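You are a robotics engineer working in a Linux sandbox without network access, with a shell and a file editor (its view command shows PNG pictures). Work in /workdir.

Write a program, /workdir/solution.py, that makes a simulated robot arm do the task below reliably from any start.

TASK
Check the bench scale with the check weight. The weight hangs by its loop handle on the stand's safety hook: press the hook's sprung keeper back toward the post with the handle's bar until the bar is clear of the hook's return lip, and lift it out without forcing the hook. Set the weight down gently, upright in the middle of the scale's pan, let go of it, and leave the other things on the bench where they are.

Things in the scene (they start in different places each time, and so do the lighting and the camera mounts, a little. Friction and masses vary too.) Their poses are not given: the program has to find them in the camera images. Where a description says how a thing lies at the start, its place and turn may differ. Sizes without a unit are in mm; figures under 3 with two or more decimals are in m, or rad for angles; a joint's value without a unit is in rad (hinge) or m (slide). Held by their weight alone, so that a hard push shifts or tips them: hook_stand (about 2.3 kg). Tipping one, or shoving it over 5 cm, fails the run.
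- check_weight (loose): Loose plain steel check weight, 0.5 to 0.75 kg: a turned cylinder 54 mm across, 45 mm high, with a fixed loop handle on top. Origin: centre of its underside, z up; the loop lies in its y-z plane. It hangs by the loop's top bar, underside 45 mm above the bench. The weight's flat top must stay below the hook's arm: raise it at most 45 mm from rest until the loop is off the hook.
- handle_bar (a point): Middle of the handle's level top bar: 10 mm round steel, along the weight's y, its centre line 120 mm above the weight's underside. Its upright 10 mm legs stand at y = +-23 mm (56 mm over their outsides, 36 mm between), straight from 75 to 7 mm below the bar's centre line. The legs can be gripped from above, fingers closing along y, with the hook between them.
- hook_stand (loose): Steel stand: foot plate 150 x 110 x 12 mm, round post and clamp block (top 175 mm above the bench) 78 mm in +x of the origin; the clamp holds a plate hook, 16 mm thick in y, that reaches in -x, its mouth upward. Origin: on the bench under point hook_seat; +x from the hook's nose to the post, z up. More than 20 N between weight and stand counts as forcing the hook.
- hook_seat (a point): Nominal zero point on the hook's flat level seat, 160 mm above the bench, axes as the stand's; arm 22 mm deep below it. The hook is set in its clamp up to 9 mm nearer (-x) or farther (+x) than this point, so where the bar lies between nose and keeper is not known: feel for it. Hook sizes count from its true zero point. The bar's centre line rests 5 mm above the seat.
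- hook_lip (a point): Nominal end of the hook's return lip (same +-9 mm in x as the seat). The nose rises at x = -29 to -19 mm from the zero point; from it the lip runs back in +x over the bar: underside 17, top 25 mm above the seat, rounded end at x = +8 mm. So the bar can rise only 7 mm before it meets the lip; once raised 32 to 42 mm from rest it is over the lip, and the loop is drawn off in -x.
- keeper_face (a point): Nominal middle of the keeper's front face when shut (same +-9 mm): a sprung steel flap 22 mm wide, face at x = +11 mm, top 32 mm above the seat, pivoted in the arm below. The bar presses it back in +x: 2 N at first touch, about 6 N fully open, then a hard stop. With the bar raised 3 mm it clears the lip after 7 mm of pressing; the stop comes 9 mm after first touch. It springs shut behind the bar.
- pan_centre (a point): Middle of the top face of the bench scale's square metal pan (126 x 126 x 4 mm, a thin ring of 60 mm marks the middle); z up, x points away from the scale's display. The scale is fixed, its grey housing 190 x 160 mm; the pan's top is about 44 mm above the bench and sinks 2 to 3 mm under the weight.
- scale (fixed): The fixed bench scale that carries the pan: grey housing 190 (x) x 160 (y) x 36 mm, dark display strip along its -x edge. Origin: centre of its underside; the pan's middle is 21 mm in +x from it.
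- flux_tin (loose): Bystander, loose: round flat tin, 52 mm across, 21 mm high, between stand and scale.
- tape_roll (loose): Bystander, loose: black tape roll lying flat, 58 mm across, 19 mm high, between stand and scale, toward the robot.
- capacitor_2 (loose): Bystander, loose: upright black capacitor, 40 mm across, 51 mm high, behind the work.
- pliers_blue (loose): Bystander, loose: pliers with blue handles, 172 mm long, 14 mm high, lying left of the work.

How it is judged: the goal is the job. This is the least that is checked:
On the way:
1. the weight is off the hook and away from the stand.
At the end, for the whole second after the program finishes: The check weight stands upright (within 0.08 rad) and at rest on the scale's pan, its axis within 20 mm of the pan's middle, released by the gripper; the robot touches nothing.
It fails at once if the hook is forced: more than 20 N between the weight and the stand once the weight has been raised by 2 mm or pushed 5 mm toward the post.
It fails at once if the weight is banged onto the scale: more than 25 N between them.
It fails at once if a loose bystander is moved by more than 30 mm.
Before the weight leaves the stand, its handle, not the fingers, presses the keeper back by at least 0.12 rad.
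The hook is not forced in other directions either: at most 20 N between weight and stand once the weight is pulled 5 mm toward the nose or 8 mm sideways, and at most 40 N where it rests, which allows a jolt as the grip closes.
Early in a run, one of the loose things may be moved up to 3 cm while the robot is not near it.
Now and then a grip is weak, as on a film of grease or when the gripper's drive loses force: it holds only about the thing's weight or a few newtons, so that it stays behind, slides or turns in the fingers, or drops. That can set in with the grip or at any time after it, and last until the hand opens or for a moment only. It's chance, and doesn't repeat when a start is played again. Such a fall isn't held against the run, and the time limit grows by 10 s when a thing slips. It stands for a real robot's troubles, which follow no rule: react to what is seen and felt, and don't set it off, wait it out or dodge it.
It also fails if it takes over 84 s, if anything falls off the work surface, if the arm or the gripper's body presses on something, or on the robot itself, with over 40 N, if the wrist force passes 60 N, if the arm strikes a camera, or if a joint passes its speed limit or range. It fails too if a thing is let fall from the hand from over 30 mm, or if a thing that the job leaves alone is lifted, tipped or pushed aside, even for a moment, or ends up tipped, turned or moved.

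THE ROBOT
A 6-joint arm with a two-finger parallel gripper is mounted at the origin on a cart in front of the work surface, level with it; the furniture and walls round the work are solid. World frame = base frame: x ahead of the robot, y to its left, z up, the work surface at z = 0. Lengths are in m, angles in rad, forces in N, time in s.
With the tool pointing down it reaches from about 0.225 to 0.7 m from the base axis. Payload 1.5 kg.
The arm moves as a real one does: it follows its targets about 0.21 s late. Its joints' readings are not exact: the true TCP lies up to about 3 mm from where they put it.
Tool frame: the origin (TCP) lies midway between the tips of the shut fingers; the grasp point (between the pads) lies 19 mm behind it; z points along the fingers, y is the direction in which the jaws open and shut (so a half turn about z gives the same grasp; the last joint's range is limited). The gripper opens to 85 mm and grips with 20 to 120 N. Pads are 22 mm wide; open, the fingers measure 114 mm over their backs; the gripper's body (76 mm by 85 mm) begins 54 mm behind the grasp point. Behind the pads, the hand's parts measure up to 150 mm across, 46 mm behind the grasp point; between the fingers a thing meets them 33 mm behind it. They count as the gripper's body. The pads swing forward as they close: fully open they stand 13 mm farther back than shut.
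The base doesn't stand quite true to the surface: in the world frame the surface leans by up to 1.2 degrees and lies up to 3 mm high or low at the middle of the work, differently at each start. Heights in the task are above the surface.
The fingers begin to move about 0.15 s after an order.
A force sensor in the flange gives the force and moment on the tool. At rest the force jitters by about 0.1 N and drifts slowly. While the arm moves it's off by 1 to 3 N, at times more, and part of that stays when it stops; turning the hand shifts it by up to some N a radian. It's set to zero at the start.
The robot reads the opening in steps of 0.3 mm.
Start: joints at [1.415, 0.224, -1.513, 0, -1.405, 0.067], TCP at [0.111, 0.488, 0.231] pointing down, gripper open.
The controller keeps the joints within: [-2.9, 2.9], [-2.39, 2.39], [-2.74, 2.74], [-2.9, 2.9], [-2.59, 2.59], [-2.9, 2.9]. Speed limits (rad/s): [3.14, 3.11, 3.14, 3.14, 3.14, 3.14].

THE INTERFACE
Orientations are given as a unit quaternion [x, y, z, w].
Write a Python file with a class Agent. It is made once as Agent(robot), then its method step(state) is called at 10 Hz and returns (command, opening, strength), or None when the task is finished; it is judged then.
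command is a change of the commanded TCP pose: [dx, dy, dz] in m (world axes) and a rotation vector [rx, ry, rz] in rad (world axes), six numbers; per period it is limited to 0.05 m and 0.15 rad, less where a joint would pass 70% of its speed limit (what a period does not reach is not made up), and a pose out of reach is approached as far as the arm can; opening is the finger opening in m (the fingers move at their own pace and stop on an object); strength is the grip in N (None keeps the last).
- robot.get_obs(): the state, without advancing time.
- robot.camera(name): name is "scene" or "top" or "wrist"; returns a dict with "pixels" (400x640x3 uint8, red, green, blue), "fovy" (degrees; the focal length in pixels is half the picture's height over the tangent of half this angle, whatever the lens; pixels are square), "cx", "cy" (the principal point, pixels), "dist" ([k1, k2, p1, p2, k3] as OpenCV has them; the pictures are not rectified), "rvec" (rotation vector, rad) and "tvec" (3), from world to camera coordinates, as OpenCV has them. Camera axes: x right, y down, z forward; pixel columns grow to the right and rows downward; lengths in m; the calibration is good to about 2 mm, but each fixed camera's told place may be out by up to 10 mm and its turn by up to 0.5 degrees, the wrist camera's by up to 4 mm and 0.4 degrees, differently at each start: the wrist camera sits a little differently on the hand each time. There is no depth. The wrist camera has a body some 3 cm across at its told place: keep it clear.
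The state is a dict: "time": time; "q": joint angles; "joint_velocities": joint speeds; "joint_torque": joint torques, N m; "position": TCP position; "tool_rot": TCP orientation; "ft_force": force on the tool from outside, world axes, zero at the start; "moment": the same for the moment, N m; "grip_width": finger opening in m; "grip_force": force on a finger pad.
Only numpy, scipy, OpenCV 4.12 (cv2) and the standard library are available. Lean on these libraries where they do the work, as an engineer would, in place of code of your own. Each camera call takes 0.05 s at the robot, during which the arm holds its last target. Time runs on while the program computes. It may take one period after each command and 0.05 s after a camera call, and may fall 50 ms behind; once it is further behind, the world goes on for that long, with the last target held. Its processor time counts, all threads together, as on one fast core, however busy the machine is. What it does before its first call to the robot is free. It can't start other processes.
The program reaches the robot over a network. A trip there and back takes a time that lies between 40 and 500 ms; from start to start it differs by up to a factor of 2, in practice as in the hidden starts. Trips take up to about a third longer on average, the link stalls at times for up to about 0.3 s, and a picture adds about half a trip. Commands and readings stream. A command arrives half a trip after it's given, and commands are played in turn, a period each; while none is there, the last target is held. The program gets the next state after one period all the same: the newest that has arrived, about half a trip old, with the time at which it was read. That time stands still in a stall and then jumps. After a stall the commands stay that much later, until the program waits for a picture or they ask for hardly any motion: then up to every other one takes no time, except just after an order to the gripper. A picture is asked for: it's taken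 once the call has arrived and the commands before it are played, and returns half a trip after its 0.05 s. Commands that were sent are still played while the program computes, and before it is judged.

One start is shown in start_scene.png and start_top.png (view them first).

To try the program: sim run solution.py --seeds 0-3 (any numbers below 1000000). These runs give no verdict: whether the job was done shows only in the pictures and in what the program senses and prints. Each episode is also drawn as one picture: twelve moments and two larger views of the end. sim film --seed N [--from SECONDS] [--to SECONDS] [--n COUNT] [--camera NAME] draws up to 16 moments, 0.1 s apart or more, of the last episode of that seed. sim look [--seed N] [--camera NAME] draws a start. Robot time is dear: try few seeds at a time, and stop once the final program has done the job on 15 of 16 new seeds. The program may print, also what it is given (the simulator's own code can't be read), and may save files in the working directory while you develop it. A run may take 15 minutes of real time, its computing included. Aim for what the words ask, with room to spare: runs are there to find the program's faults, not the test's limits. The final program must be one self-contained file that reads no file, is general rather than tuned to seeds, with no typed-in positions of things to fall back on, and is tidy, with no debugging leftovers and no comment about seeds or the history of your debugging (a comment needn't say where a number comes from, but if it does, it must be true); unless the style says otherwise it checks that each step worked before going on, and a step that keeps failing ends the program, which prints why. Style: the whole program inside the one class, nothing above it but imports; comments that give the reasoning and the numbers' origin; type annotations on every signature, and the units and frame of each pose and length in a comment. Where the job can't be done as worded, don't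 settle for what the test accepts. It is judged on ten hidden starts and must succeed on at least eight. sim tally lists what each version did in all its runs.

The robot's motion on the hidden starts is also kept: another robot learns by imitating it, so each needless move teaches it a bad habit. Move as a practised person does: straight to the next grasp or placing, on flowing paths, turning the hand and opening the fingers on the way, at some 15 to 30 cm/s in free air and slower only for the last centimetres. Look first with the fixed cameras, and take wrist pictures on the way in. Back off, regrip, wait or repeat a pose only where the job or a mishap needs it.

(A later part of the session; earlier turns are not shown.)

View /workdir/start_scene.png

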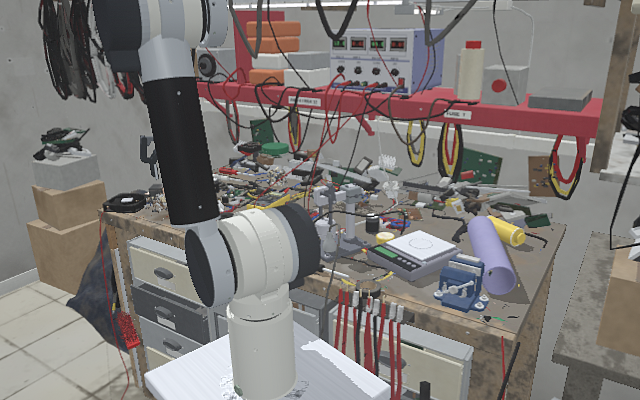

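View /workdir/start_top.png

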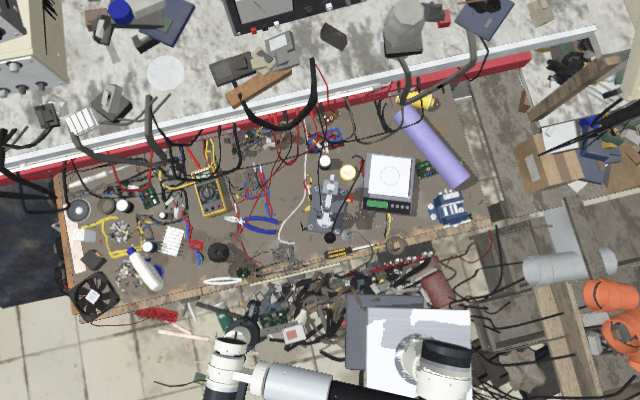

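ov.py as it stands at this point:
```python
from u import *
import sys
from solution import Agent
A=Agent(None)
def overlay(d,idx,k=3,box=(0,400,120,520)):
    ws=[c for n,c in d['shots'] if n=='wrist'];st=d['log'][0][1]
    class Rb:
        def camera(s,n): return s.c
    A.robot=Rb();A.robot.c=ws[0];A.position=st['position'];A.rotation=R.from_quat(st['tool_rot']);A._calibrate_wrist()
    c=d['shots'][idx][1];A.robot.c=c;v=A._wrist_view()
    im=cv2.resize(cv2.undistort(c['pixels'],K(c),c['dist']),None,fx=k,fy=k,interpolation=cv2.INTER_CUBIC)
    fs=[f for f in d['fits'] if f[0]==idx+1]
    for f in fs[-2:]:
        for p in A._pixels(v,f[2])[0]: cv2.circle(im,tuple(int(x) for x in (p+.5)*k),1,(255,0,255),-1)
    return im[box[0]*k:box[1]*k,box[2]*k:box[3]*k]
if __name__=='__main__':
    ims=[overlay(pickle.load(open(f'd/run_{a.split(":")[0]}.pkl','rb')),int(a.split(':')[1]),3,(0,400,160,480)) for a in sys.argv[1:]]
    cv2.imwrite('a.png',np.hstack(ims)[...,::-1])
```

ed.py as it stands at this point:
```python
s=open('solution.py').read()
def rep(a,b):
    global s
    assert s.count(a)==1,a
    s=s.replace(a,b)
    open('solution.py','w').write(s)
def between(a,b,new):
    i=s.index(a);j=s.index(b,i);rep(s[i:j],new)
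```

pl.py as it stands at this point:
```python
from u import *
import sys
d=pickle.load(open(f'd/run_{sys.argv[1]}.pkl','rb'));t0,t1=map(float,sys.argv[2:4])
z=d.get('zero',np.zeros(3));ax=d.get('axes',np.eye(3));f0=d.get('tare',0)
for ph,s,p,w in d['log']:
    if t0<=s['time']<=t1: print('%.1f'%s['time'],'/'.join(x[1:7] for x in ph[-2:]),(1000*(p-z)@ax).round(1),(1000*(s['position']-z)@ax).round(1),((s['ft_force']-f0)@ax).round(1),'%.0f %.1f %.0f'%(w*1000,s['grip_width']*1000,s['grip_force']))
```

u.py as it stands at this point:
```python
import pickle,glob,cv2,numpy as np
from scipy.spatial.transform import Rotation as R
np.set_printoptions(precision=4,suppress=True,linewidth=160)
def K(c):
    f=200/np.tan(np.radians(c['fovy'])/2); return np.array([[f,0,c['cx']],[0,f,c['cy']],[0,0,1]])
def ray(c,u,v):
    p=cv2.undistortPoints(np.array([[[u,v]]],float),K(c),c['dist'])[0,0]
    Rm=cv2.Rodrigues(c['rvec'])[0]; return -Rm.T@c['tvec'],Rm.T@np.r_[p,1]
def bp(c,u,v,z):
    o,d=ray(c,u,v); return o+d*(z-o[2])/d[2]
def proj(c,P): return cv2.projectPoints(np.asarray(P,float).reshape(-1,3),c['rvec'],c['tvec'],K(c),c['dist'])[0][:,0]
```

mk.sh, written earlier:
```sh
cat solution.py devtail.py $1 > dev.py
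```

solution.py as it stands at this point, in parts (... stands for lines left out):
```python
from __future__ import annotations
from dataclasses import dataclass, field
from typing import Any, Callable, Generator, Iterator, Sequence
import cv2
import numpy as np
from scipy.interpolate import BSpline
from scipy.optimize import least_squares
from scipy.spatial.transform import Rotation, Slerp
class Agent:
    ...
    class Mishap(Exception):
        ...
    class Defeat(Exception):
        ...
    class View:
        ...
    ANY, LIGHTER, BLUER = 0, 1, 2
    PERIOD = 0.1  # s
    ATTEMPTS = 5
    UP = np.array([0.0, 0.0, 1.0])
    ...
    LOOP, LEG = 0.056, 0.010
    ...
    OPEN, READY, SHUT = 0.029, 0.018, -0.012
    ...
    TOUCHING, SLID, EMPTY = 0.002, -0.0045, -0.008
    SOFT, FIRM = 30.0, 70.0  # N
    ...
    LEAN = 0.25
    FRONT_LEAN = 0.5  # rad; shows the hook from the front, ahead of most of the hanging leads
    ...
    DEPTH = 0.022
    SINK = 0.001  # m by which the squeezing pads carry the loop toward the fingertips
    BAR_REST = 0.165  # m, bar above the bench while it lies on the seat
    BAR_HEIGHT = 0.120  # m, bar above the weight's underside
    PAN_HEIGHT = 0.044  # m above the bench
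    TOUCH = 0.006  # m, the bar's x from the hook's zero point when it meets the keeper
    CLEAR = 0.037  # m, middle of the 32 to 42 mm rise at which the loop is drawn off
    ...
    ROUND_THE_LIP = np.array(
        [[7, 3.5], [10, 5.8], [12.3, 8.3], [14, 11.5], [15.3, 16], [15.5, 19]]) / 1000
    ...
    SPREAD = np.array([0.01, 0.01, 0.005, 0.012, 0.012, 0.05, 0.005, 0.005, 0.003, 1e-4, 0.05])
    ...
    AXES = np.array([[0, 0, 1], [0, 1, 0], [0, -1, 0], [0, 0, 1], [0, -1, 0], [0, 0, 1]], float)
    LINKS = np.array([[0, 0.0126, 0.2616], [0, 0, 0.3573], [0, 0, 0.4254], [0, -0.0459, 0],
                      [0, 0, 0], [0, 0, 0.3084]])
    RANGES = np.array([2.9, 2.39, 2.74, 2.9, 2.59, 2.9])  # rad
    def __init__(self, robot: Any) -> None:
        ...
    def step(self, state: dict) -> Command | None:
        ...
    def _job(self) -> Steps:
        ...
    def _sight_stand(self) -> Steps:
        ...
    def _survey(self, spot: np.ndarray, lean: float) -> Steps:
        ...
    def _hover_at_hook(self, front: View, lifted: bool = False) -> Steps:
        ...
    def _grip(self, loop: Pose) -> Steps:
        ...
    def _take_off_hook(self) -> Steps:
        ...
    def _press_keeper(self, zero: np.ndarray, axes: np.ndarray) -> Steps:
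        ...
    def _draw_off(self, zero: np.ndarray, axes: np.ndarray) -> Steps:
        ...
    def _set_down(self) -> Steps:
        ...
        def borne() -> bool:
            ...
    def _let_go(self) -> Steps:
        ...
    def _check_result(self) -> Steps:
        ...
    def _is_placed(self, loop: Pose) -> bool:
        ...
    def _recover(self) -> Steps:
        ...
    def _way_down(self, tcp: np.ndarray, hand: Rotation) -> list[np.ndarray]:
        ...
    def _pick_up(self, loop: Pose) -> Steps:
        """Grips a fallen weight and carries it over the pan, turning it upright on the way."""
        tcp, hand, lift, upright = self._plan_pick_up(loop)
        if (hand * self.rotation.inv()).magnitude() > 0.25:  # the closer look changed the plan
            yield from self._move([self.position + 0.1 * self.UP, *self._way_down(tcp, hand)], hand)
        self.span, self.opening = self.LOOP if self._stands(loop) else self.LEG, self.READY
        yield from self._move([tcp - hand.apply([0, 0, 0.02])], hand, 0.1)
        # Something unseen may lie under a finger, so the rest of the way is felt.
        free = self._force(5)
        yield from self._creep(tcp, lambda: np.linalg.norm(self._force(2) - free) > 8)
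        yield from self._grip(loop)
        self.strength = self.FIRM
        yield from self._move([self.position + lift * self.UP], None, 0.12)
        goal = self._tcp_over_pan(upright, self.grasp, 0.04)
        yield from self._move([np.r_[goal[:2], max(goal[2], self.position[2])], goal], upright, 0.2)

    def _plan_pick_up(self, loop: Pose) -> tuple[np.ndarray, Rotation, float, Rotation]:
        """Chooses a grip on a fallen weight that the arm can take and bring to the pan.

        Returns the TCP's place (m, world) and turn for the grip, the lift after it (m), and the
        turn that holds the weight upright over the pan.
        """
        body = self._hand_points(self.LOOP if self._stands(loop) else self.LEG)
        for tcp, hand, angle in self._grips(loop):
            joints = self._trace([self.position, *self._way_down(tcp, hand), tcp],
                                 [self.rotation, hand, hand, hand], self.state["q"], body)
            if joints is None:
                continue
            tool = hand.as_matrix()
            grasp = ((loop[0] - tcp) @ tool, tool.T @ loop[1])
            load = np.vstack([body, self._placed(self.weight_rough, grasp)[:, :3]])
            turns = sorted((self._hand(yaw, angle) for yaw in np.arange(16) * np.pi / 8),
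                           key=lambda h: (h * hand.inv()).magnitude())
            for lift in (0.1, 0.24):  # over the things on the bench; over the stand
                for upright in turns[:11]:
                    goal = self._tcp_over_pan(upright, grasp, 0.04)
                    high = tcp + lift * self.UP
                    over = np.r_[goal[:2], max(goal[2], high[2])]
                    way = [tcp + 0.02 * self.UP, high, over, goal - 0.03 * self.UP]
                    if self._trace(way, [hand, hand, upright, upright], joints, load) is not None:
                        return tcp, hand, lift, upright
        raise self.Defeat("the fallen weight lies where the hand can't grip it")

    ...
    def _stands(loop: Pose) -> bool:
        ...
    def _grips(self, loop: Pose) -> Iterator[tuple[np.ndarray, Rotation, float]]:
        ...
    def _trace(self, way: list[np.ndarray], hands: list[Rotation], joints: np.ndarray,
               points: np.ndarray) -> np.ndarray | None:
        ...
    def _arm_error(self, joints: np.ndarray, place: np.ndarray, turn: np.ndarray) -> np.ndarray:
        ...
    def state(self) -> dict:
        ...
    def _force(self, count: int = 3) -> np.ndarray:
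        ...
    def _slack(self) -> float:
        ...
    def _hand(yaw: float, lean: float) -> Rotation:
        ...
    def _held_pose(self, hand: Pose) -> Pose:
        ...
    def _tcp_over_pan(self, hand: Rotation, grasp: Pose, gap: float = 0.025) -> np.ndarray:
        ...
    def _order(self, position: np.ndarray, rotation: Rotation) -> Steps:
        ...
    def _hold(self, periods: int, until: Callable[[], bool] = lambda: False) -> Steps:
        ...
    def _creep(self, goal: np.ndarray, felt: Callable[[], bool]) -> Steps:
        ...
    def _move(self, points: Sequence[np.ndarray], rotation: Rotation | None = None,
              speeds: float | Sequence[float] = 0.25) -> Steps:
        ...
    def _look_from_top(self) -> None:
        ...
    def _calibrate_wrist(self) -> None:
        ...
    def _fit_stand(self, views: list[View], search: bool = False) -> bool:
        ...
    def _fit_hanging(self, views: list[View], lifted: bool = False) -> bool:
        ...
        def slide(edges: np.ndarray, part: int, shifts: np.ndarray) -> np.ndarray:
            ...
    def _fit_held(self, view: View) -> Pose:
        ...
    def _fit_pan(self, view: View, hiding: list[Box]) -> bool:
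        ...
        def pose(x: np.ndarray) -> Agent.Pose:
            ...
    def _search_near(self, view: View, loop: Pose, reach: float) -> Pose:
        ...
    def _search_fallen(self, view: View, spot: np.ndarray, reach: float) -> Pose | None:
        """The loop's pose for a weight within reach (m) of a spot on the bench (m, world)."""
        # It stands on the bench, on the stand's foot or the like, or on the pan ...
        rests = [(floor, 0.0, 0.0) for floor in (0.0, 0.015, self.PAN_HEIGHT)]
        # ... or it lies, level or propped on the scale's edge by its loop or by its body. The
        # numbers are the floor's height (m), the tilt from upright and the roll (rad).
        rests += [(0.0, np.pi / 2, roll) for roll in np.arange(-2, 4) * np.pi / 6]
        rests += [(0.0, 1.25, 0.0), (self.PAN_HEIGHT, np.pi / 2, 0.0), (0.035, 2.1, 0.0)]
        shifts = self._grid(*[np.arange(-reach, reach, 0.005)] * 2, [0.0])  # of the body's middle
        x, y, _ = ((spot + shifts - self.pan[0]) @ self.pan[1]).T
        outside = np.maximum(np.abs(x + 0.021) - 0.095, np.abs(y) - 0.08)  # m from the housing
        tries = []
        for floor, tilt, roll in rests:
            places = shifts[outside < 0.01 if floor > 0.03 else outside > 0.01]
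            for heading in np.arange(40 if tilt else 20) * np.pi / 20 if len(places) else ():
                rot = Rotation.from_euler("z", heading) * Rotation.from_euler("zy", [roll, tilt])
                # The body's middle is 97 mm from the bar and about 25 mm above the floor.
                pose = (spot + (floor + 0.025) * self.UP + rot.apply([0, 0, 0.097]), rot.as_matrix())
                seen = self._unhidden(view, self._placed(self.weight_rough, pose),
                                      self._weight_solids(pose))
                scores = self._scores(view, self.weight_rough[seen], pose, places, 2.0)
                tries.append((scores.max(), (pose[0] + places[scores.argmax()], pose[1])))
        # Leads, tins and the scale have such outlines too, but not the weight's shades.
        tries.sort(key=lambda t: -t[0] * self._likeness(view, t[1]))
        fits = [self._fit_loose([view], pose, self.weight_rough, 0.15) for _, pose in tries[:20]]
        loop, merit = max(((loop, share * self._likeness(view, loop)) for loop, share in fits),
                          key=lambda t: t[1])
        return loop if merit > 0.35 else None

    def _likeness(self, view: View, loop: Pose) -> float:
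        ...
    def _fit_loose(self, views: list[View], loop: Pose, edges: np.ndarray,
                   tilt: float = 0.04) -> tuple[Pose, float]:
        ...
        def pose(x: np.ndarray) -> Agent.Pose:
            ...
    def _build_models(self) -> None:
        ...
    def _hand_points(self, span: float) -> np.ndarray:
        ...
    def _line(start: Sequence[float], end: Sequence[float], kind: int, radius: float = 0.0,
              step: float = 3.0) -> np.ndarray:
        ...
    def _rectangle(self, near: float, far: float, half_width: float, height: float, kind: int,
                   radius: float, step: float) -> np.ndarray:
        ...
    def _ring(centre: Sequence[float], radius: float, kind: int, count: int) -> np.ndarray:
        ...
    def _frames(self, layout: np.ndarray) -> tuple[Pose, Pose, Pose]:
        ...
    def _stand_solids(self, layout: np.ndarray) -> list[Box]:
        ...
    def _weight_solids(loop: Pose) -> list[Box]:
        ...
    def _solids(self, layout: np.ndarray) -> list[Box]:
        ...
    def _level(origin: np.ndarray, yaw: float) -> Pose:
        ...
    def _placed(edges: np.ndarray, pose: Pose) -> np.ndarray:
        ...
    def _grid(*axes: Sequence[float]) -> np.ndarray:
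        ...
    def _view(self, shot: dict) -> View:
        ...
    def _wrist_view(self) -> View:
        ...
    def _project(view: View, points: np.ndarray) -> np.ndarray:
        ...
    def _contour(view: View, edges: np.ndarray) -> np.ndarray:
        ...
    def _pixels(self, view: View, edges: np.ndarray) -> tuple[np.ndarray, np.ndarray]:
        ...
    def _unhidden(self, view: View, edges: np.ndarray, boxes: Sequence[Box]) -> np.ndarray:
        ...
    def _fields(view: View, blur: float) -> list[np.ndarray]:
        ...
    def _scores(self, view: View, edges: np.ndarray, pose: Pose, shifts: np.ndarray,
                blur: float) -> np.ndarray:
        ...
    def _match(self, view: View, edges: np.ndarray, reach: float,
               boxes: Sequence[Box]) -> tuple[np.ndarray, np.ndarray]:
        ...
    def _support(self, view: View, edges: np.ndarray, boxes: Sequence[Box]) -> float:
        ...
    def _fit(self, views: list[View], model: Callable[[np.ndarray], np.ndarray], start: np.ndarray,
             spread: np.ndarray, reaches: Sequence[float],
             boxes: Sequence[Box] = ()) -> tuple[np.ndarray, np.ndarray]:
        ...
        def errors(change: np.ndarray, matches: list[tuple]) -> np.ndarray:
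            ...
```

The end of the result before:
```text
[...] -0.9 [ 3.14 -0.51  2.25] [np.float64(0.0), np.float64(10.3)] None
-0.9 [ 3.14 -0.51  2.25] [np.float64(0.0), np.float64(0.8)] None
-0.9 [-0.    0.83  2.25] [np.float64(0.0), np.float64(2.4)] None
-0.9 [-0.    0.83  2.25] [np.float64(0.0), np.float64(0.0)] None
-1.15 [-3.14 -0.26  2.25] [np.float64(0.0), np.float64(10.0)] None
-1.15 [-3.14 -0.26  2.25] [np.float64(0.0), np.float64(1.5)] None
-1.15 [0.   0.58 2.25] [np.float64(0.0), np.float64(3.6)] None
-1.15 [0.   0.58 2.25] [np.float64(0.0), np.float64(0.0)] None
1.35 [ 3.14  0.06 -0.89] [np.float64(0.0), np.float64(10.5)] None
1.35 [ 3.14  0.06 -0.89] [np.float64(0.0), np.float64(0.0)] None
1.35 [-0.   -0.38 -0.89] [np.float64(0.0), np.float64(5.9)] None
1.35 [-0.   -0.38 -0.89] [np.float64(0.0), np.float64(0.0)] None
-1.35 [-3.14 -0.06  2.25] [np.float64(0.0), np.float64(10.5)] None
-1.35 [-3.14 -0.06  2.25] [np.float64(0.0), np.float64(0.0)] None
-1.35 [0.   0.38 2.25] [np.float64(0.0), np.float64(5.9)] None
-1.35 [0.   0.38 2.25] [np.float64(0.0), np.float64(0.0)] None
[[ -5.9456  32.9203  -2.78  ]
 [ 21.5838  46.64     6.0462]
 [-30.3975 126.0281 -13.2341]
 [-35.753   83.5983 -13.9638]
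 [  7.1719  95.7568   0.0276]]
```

```bash
cd /workdir; cat > t8.py <<'E'
from ov import *
d=pickle.load(open('d/f1/run_77839.pkl','rb'));d['fits']=[];im=overlay(d,4,3,(0,400,0,640)).copy();v=A._wrist_view();c=d['shots'][4][1]
b=bp(c,220,246,.028);t=bp(c,217,143,.028);print(b,t,np.linalg.norm(b-t),d['pan'][0],[l[1]['position'] for l in d['log'] if .048<l[1]['grip_width']<.057][-1])
for roll in(0,.3,-.3):
    rot=(R.from_euler('z',np.arctan2(*(t-b)[1::-1]))*R.from_euler('zy',[roll,np.pi/2])).as_matrix();p=(t,rot)
    e=A.weight_rough[A._unhidden(v,A._placed(A.weight_rough,p),A._weight_solids(p))]
    print(A._scores(v,e,p,A._grid(*[np.arange(-.01,.01,.002)]*2,[0]),2.).max())
    p,s=A._fit_loose([v],p,A.weight_rough,.15);print(s,A._likeness(v,p),p[0],R.from_matrix(p[1]).as_euler('ZYZ'))
    if roll==0:
        for q in A._pixels(v,A._placed(A.weight_rough,p))[0]: cv2.circle(im,tuple(int(x*3+1.5) for x in q),2,(255,0,255),-1)
print(v.tone[160:210:10,190:250:3,0].round(2),v.tone[240,195:250:5])
cv2.imwrite('a.png',im[300:950,400:1000,::-1])
E
python3 t8.py
```

View /workdir/a.png

```text
[0.4312 0.256  0.028 ] [0.5277 0.2658 0.028 ] 0.09704409432418849 [0.531  0.0855 0.044 ] [0.5082 0.1064 0.1795]
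0.4928409136258639
0.6808510638297872 1.0 [0.5281 0.2652 0.0266] [0.1053 1.5496 0.1783]
0.49677040463402156
0.6730769230769231 0.9761904761904762 [0.5278 0.2642 0.0288] [0.103  1.5599 0.3133]
0.46420610868013823
0.6444444444444445 1.0 [0.5279 0.2655 0.0268] [0.1108 1.556  0.1271]
[[4.8  4.7  4.58 4.75 4.83 5.04 5.07 5.07 5.08 5.09 5.07 5.07 5.08 5.07 5.04 4.55 4.5  4.51 4.96 4.78]
 [4.78 4.73 4.67 4.75 4.88 5.06 5.07 5.08 5.08 5.1  5.08 5.09 4.93 4.44 4.4  4.67 4.97 5.01 5.02 4.81]
 [4.78 4.76 4.6  4.71 4.82 4.93 5.08 5.08 5.1  5.07 4.63 4.45 4.44 4.99 5.11 5.09 5.05 4.98 5.05 4.86]
 [4.77 4.76 4.64 4.67 4.78 4.85 5.02 4.94 4.45 4.43 4.67 5.09 5.09 5.1  5.1  5.1  5.07 4.94 5.07 4.92]
 [4.77 4.94 4.83 4.67 4.78 4.58 4.43 4.39 4.94 5.09 5.09 5.1  5.1  5.1  5.11 5.1  5.15 4.93 5.06 4.94]] [[5.4219 0.0791]
 [5.486  0.0658]
 [5.5173 0.0719]
 [5.5398 0.0781]
 [5.5645 0.0458]
 [5.5734 0.0303]
 [5.5173 0.0719]
 [5.4846 0.0742]
 [5.4292 0.0784]
 [5.3642 0.093 ]
 [5.2745 0.0916]]
```

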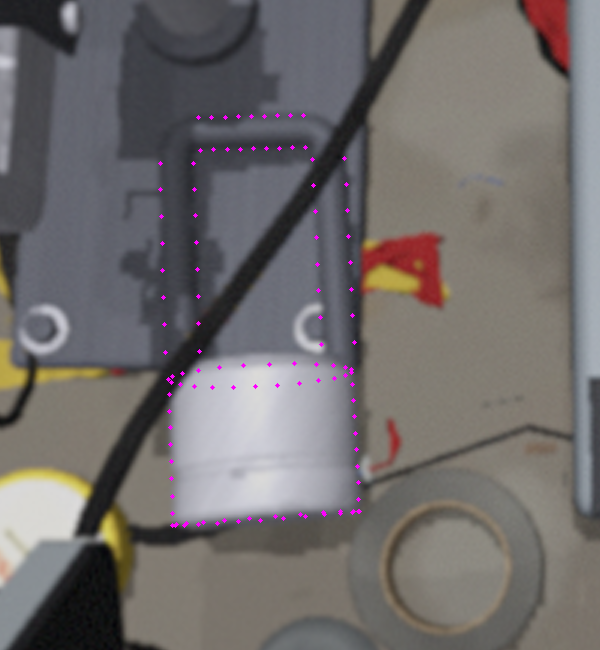

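```bash
cd /workdir; python3 - <<'E'
from ed import rep,between
rep("merit > 0.35","merit > 0.45")
rep('''            joints = self._trace([self.position, *self._way_down(tcp, hand), tcp],
''','''            # The last 8 mm may be blocked: they are felt for, and a shallower pinch will do.
            short = tcp - hand.apply([0, 0, 0.0 if self._stands(loop) else 0.008])
            joints = self._trace([self.position, *self._way_down(tcp, hand), short],
''')
rep('''        yield from self._creep(tcp, lambda: np.linalg.norm(self._force(2) - free) > 8)
''','''        if (yield from self._creep(tcp, lambda: np.linalg.norm(self._force(2) - free) > 6)):
            yield from self._move([self.state["position"] - hand.apply([0, 0, 0.002])])
''')
E
sed -i "s/^KINDS.*/KINDS={25147:'press',92788:'lip2',66172:'nose',32618:'mid',85939:'side',73084:'edge',77839:'side',13304:'mid'}/; s/'nose':b/'lip2':b[0]<-10 and b[2]>30,'nose':b/" fault.py
sh mk.sh fault.py; sim run dev.py --seeds 0-7 | cut -c1-420
```

```text
seed 0: ran (26.59 s, 0.7 s of it while the program computed)
  peaks (forces smoothed over 0.04 s; joint_speed as a share of its limit): {'wrist_N': 16.24, 'joint_speed': 0.32}
  printed:
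    FAULT press 8.4833 [1.21408594e+01 1.33915239e-14 8.12702111e+00]
    9.9 s: the grip is slipping; looking for the weight again.
      press 15.7-17.6 s gap 0.8 push 3.8 pull 7.5 down 9.3 endx 15.5
    The weight stands in the middle of the pan.
      final foot-pan [  3.6  -1.5 -11. ] tilt [-0.042  0.023]
      id 25147 weak [] [[0.9], [0.91], [0.83], [0.85, 0.85], [0.77, 0.79], [0.92], [0.8], [0.88, 0.86], [0.75, 0.78], [0.72], [0.71], [0.67]]
seed 1: ran (34.63 s, 0.78 s of it while the program computed)
  peaks (forces smoothed over 0.04 s; joint_speed as a share of its limit): {'wrist_N': 8.35, 'joint_speed': 0.22}
  printed:
      press 6.5-8.1 s gap 2.1 push 4.3 pull 6.8 down 7.2 endx 15.5
    FAULT lip2 8.775 [-1.41330976e+01  2.30423499e-14  3.70000000e+01]
    9.5 s: the weight slipped out of the fingers; looking for the weight again.
    19.8 s: the bar didn't get past the lip; looking for the weight again.
      press 24.9-26.4 s gap -0.0 push 3.4 pull 7.7 down 8.0 endx 15.5
    The weight stands in the middle of the pan.
      final foot-pan [ 0.1  0.2 -4.2] tilt [0.014 0.006]
      id 92788 weak [9.9] [[0.86], [0.86], [0.78], [0.79, 0.78], [0.71, 0.69], [0.8], [0.73], [0.79, 0.76], [0.64, 0.63], [0.88], [0.76], [0.86, 0.82], [0.73, 0.7], [0.73], [0.76], [0.8]]
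seed 2: stopped at 29.10 s: the arm or the gripper's body pressed on something with over 40 N (arm wrist1 on shelf_red_c1) (29.1 s, 1.97 s of it while the program computed)
  peaks (forces smoothed over 0.04 s; joint_speed as a share of its limit): {'wrist_N': 8.66, 'joint_speed': 0.27}
  printed:
      press 7.7-9.8 s gap 7.3 push 4.3 pull 6.2 down 9.0 endx 15.5
    FAULT nose 10.9417 [-5.24206044e+01 -5.94114917e-16  3.70000000e+01]
    11.7 s: the weight slipped out of the fingers; looking for the weight again.
seed 3: ran (36.57 s, 3.2 s of it while the program computed)
  peaks (forces smoothed over 0.04 s; joint_speed as a share of its limit): {'wrist_N': 12.75, 'joint_speed': 0.23}
  printed:
      press 7.4-9.3 s gap 3.1 push 3.9 pull 7.3 down 8.4 endx 15.5
    FAULT mid 11.2917 [ -61.23546016 -161.53346917   37.        ]
    12.1 s: the weight slipped out of the fingers; looking for the weight again.
    The weight stands in the middle of the pan.
      final foot-pan [1.7 0.8 0.1] tilt [-0.017  0.   ]
      id 32618 weak [11.7, 34.0] [[0.83], [0.83], [0.83], [0.78, 0.8], [0.75, 0.7], [0.9], [0.6], [0.85], [0.45], [0.22], [0.33], [0.47], [0.28], [0.46], [0.24], [0.16], [0.46], [0.35], [0.11], [0.28], [0.12], [0.35], [0.35], [0.28], [0.2], [0.21], [0.28, 0.08], [0.4, 0.11], [0.37, 0.11], [0.43, 0.09], [0.39, 0.09], [0.28, 0.04], [0.28, 0.14], [0.2, 0.05], [0.95], [0.31], [0.28], [0.38], [0.33], [0.26], [0.34], [0.26
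seed 4: ran (35.42 s, 2.89 s of it while the program computed)
  peaks (forces smoothed over 0.04 s; joint_speed as a share of its limit): {'wrist_N': 9.37, 'joint_speed': 0.2}
  printed:
      press 7.3-9.5 s gap 11.4 push 3.8 pull 7.3 down 9.4 endx 15.5
    FAULT side 11.0833 [-85.18882926  65.93641474  37.        ]
    11.8 s: the weight slipped out of the fingers; looking for the weight again.
    The weight stands in the middle of the pan.
      final foot-pan [-0.1  0.3  1.6] tilt [ 0.038 -0.008]
      id 85939 weak [12.2] [[0.81], [0.91], [0.84], [0.84, 0.91], [0.76, 0.79], [0.82], [0.74], [0.36], [0.36], [0.35], [0.35], [0.28], [0.33], [0.22], [0.53], [0.53], [0.5], [0.32], [0.29], [0.3], [0.5], [0.27], [0.13], [0.4], [0.44], [0.42], [0.38, 0.29], [0.34, 0.44], [0.4, 0.34], [0.37, 0.6], [0.38, 0.31], [0.47, 0.27], [0.44, 0.17], [0.38, 0.29], [0.55], [0.64], [0.1], [0.54], [0.74], [0.3], [0.54], [0.7], [0.5]
seed 5: ran (30.02 s, 1.82 s of it while the program computed)
  peaks (forces smoothed over 0.04 s; joint_speed as a share of its limit): {'wrist_N': 8.42, 'joint_speed': 0.29}
  printed:
      press 7.0-9.3 s gap 14.1 push 4.0 pull 8.0 down 8.4 endx 15.5
    FAULT edge 11.6083 [-19.74847375 213.35855937  36.25797912]
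    12.3 s: the weight slipped out of the fingers; looking for the weight again.
    Giving up: the pan can't be made out under the weight.
      final foot-pan [-39.3  28.2  59.9] tilt [-0.001  0.007]
      id 73084 weak [] [[0.8], [0.88], [0.83], [0.85, 0.85], [0.8, 0.82], [0.91], [0.77], [0.55], [0.5], [0.34], [0.4], [0.44], [0.36], [0.28], [0.43], [0.26], [0.5], [0.43], [0.3], [0.32], [0.41], [0.54], [0.38], [0.31], [0.43], [0.41], [0.22, 0.25], [0.22, 0.24], [0.36, 0.29], [0.62, 0.3], [0.4, 0.42], [0.41, 0.32], [0.47, 0.21], [0.3, 0.2], [0.66], [0.4], [0.57], [0.27], [0.6], [0.4]]
seed 6: ran (15.82 s, 1.77 s of it while the program computed)
  peaks (forces smoothed over 0.04 s; joint_speed as a share of its limit): {'wrist_N': 9.54, 'joint_speed': 0.19}
  printed:
      press 7.0-9.0 s gap 7.0 push 4.1 pull 7.6 down 10.0 endx 15.5
    FAULT side 10.575 [-84.687667   -64.24205739  37.        ]
    11.4 s: the weight slipped out of the fingers; looking for the weight again.
    Giving up: the fallen weight lies where the hand can't grip it.
      final foot-pan [-125.9  159.8  -11.7] tilt [0.836 0.544]
      id 77839 weak [11.3, 11.8] [[0.79], [0.81], [0.78], [0.77, 0.84], [0.72, 0.76], [0.89], [0.39], [0.65], [0.52], [0.4], [0.37], [0.39], [0.3], [0.34], [0.51], [0.34], [0.3], [0.19], [0.31], [0.26], [0.29], [0.36], [0.24], [0.46], [0.37], [0.33]]
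seed 7: ran (12.85 s, 1.8 s of it while the program computed)
  peaks (forces smoothed over 0.04 s; joint_speed as a share of its limit): {'wrist_N': 7.74, 'joint_speed': 0.21}
  printed:
    7.4 s: the weight slipped out of the fingers; looking for the weight again.
    Giving up: the fallen weight lies where the hand can't grip it.
      final foot-pan [-41.  266.4 -38.8] tilt [ 0.872 -0.472]
      id 13304 weak [7.3, 7.8] [[0.85], [0.86], [0.85], [0.85, 0.81], [0.74, 0.74], [0.86], [0.71], [0.9], [0.35], [0.31], [0.3], [0.39], [0.36], [0.37], [0.27], [0.35], [0.29], [0.36], [0.27], [0.31], [0.31], [0.32], [0.3], [0.37], [0.46], [0.27], [0.26], [0.29]]
seed 0 drawn, picture: /workdir/pics/film_43_0.png
seed 1 drawn, picture: /workdir/pics/film_43_1.png
seed 2 drawn, picture: /workdir/pics/film_43_2.png
seed 3 drawn, picture: /workdir/pics/film_43_3.png
seed 4 drawn, picture: /workdir/pics/film_43_4.png
seed 5 drawn, picture: /workdir/pics/film_43_5.png
seed 6 drawn, picture: /workdir/pics/film_43_6.png
seed 7 drawn, picture: /workdir/pics/film_43_7.png
8 run
```

```bash
cd /workdir; mkdir -p d/f2; cp d/run_* d/f2/; python3 pl.py 13304 6 13; sim film --seed 7 --from 6 --to 12 --n 12 --camera wrist
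```

```bash
cd /workdir; python3 - <<'E'
from ov import *
L=[('13304',4),('13304',5),('92788',4),('92788',5),('77839',4),('73084',4),('73084',5),('73084',6),('73084',8),('25147',6),('25147',7),('32618',5)]
ims=[overlay(pickle.load(open(f'd/f2/run_{a}.pkl','rb')),i,1,(0,400,0,640)) for a,i in L]
cv2.imwrite('a.png',np.vstack([np.hstack(ims[i*3:i*3+3]) for i in range(4)])[...,::-1])
E
```

View /workdir/a.png

```text
6.0 take_o/hold [-3.6 -0.2 -1. ] [-10.6   0.9  26.9] [ 0.3  0.1 -0.1] 18 73.9 0
6.1 grip/hold [-3.6 -0.2 -1. ] [-8.6  0.8 17.9] [-0.9 -0.1 -0.6] -12 73.9 0
6.2 grip/hold [-3.6 -0.2 -1. ] [-6.4  0.4  9.6] [-0.4 -0.1 -0.4] -12 73.9 0
6.3 grip/hold [-3.6 -0.2 -1. ] [-5.   0.1  3.5] [-0.3  0.3 -0.3] -12 73.9 0
6.4 grip/hold [-3.6 -0.2 -1. ] [-4.3  0.1  1. ] [0.  0.  0.2] -12 73.9 0
6.5 grip/hold [-3.6 -0.2 -1. ] [-3.8  0.2  0.2] [ 0.2 -0.  -0. ] -12 67.0 0
6.6 take_o/move [-3.4 -0.1  0.6] [-3.4  0.4  0.4] [1.6 2.2 6.8] -12 54.5 32
6.7 take_o/move [-2.8 -0.   4.5] [-3.2  0.5  0.4] [0.2 0.9 7.5] -12 54.5 32
6.8 take_o/move [-2.6  0.   6. ] [-3.3  0.5  0.2] [0.4 0.9 1.3] -12 54.5 32
6.9 press_/press_ [-0.6  0.   3.1] [-3.3  0.5  0.2] [0.9 0.7 1.4] -12 54.5 32
7.0 press_/press_ [ 1.4 -0.   3.2] [-3.3  0.4  0.2] [ 1.2  1.  -0.5] -12 54.8 23
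7.1 press_/press_ [3.4 0.  3.3] [-3.3  0.4  0.2] [ 1.6  1.9 -0.4] -12 54.8 23
7.2 press_/press_ [ 5.4 -0.   3.4] [-4.  -1.2  0.6] [-0.2  0.8 -1.7] -12 54.8 22
7.3 press_/press_ [6.4 0.  3.5] [-2.5 -1.1  2.7] [-0.3 -0.3 -1. ] -12 54.8 14
7.4 let_go/hold [6.4 0.  3.5] [ 0.  -0.2  4.2] [-0.1  0.3 -0.9] 29 44.4 0
7.5 let_go/hold [6.4 0.  3.5] [2.1 0.  4.2] [-1.4  0.4 -0.5] 29 44.1 0
7.6 let_go/hold [6.4 0.  3.5] [3.9 0.  4.1] [-0.   0.9 -0.5] 29 44.1 0
7.7 let_go/hold [6.4 0.  3.5] [5.4 0.  4. ] [-0.6  0.7 -0.7] 29 44.1 0
7.8 let_go/hold [6.4 0.  3.5] [ 6.2 -0.1  3.9] [-0.2  0.1 -0.7] 29 51.0 0
7.9 survey/move [5.8 0.  6. ] [ 6.5 -0.   4. ] [-0.3  0.2 -0.5] 29 65.6 0
8.0 survey/move [ 3.8  0.1 13.6] [6.5 0.1 4. ] [-0.1  0.  -0.6] 29 79.1 0
8.1 survey/move [ 0.4  0.2 26.2] [6.5 0.2 4.1] [-0.2 -0.  -0.7] 29 85.0 0
8.2 survey/move [-4.9  0.4 43.5] [6.5 0.2 4.1] [-0.3 -0.3 -0.9] 29 85.0 0
8.3 survey/move [-12.8   0.8  64.9] [ 6.3 -0.1  4. ] [ 0.1 -0.1 -0.7] 29 85.0 0
8.4 survey/move [-22.6   1.2  84.6] [ 6.  -0.6  5.7] [ 0.2  0.2 -2.1] 29 85.0 0
8.5 survey/move [-32.2   1.7  97.3] [ 6.   0.1 15.2] [ 0.6 -0.3 -0.9] 29 85.0 0
8.6 survey/move [-40.5   2.1 103.6] [ 1.4  0.4 30.1] [ 0.7  0.2 -1.8] 29 85.0 0
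8.7 survey/move [-46.    2.4 105.6] [-5.   0.9 47.5] [ 0.7 -0.2 -2. ] 29 85.0 0
8.8 survey/move [-47.9   2.5 105.9] [-12.7   1.6  66.8] [ 0.4 -0.6 -0.7] 29 85.0 0
8.9 survey/move [-47.9   2.4 105.9] [-21.8   2.2  84.1] [-0.4 -0.4 -0. ] 29 85.0 0
9.5 survey/move [-47.7   2.  105.9] [-47.3   2.1 106.5] [-0.4 -0.4 -0.8] 29 85.0 0
9.6 survey/move [-47.3   1.5 105.9] [-47.5   2.3 106.4] [-0.5  0.  -0.5] 29 85.0 0
9.7 survey/move [-46.9   0.8 105.9] [-47.6   2.4 106.4] [-0.5  0.2 -0.1] 29 85.0 0
9.8 survey/move [-46.5   0.3 105.9] [-47.7   2.4 106.3] [ 0.2 -0.2  0. ] 29 85.0 0
9.8 survey/move [-46.3  -0.  105.9] [-50.    3.5 106.1] [-0.  -0.2 -0.7] 29 85.0 0
10.0 survey/move [-46.3  -0.1 105.9] [-49.7   3.5 108.4] [-0.  -0.  -0.1] 29 85.0 0
10.1  [-46.3  -0.1 105.9] [-49.1   2.8 108.5] [-0.3  0.4 -0.8] 29 85.0 0
picture: /workdir/pics/part_1_7.png
```

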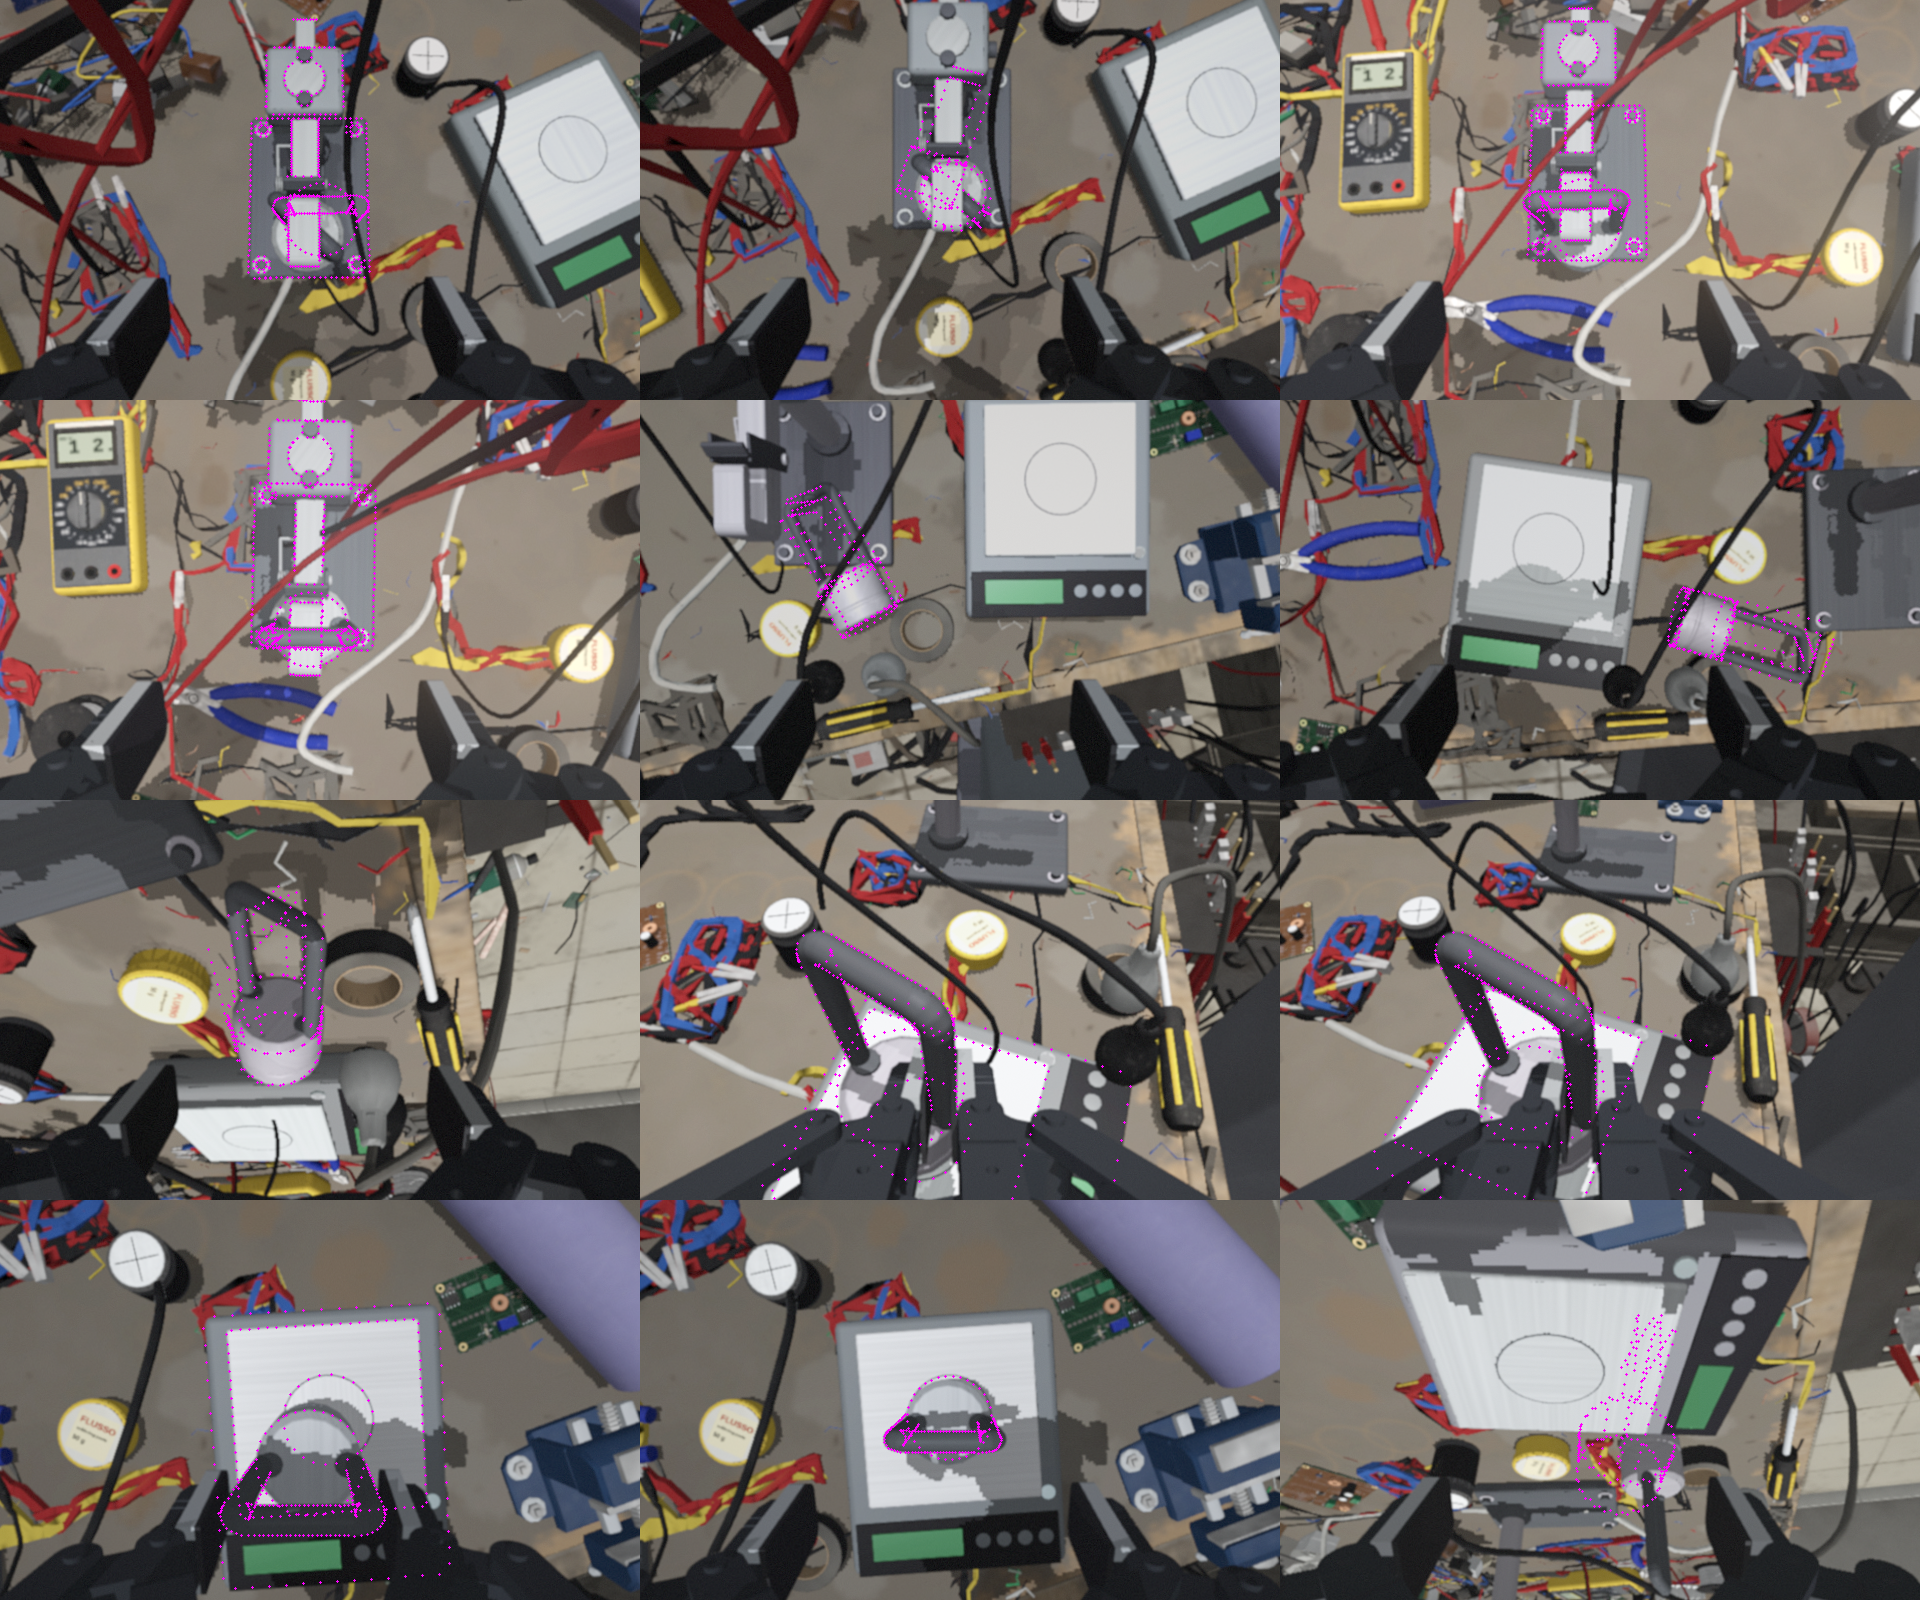

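```bash
cd /workdir; python3 - <<'E'
from u import *
d=pickle.load(open('d/f2/run_92788.pkl','rb'))
for f in d['fits'][5:9]: print(f[0],f[3])
c=d['shots'][0][1];im=cv2.resize(c['pixels'],None,fx=2,fy=2)
s=[pickle.load(open(f,'rb')) for f in sorted(glob.glob('d/cap_*.pkl'))][0];sc=s['scene'];im2=cv2.resize(sc['pixels'],None,fx=2,fy=2)
for z,col in((.3,(255,255,0)),(.4,(0,255,0)),(.5,(0,255,255))):
    P=np.array([bp(c,u,v,z) for u,v in((130,152),(250,122),(380,90),(490,63))]);print(z,P[:,:2].round(2).tolist())
    for p in proj(c,P): cv2.circle(im,tuple((p*2).astype(int)),4,col,-1)
    for p in proj(sc,P): cv2.circle(im2,tuple((p*2).astype(int)),4,col,-1)
cv2.imwrite('a.png',np.vstack([im[:500],im2[:500]])[...,::-1])
E
python3 pl.py 92788 12 20 | awk 'NR%3==0'
```

View /workdir/a.png

```text
5 [0.7964]
5 [0.7299]
6 [0.786  0.7629]
6 [0.6374 0.6276]
0.3 [[0.56, 0.81], [0.63, 0.5], [0.71, 0.17], [0.78, -0.13]]
0.4 [[0.53, 0.77], [0.6, 0.49], [0.67, 0.18], [0.74, -0.08]]
0.5 [[0.51, 0.73], [0.57, 0.48], [0.63, 0.2], [0.69, -0.04]]
12.6 take_o/move [-21.3  -0.7  62.9] [-25.6  -0.1  91.8] [-0.3  0.8  1. ] 18 85.0 0
12.9 take_o/move [-17.1  -0.6  35.6] [-22.6   0.4  79.4] [ 0.6 -0.4  0.2] 18 73.9 0
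13.2 take_o/move [-12.9  -0.5   8.2] [-19.6   0.2  50.8] [-0.9  0.3  0.7] 18 73.9 0
13.5 take_o/hold [-11.4  -0.5  -1.8] [-15.1  -0.2  23.5] [-1.  -0.   0.6] 18 73.9 0
13.8 grip/hold [-11.4  -0.5  -1.8] [-11.9  -0.4   1.6] [ 0.4 -0.1 -0.8] -12 73.9 0
14.1 take_o/move [-11.2  -0.4  -0.2] [-10.8  -0.1  -0.4] [-1.1  0.1  4. ] -12 55.2 33
14.4 take_o/hold [-10.4   0.1   5.2] [-10.8  -0.1  -0.4] [-0.9  0.2  3.8] -12 55.2 33
14.7 press_/press_ [-8.4  0.1  2.3] [-12.5  -1.7   0.2] [-0.5 -0.3 -6.4] -12 55.2 33
15.0 press_/press_ [-2.4  0.1  2.5] [-10.4  -0.3   4.1] [-0.6  0.  -6.5] -12 54.5 75
15.3 press_/press_ [3.3 0.1 2.6] [-5.5  0.1  2.9] [-1.   0.4 -6.8] -12 54.5 75
15.6 press_/press_ [8.9 0.1 4. ] [0.5 0.4 3.1] [-1.2 -0.2 -6.8] -12 54.5 75
15.9 press_/press_ [10.5  0.1  5.2] [6.2 0.4 3.4] [-1.4  0.2 -7. ] -12 54.5 75
16.2 press_/press_ [12.8  0.1  6.7] [10.3  0.4  5.6] [-1.  -0.4 -6.2] -12 54.5 75
16.5 press_/press_ [14.3  0.1  6.7] [12.2  0.4  7.1] [-1.  -0.1 -6.2] -12 54.5 75
16.8 press_/press_ [15.8  0.1  6.7] [13.7  0.3  7.2] [-1.2 -0.1 -6.1] -12 54.5 75
17.1 press_/press_ [17.3  0.1  6.7] [15.2  0.4  7.2] [-1.2 -0.1 -6.2] -12 54.5 75
17.4 press_/press_ [18.8  0.1  6.7] [16.7  0.3  7.3] [-0.7 -0.1 -6.4] -12 54.5 75
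17.7 press_/press_ [20.3  0.1  6.7] [18.2  0.3  7.2] [-0.6  0.4 -6.6] -12 54.5 75
18.0 press_/press_ [21.8  0.1  6.7] [19.7  0.4  7.3] [-0.9  0.5 -6.2] -12 54.5 75
18.3 press_/press_ [23.3  0.1  6.7] [21.2  0.4  7.2] [-0.7 -0.4 -6.1] -12 54.5 75
18.6 press_/press_ [22.8  0.1  6.7] [22.7  0.4  7.3] [-1.1  0.  -6.2] -12 54.5 75
18.9 press_/press_ [19.8  0.1  6.7] [23.8  0.3  7.2] [-0.8 -0.6 -6.3] -12 54.5 75
19.2 press_/press_ [16.8  0.1  6.7] [23.3 -0.   6.5] [-0.4 -0.2 -6.2] -12 54.5 75
19.5 press_/press_ [13.8  0.1  6.7] [19.  -1.7  6.7] [ 0.2 -0.6 -6. ] -12 54.5 75
19.8 let_go/hold [11.8  0.1  6.7] [15.2  0.5  7. ] [-0.2 -0.7 -6.5] 29 54.5 75
```

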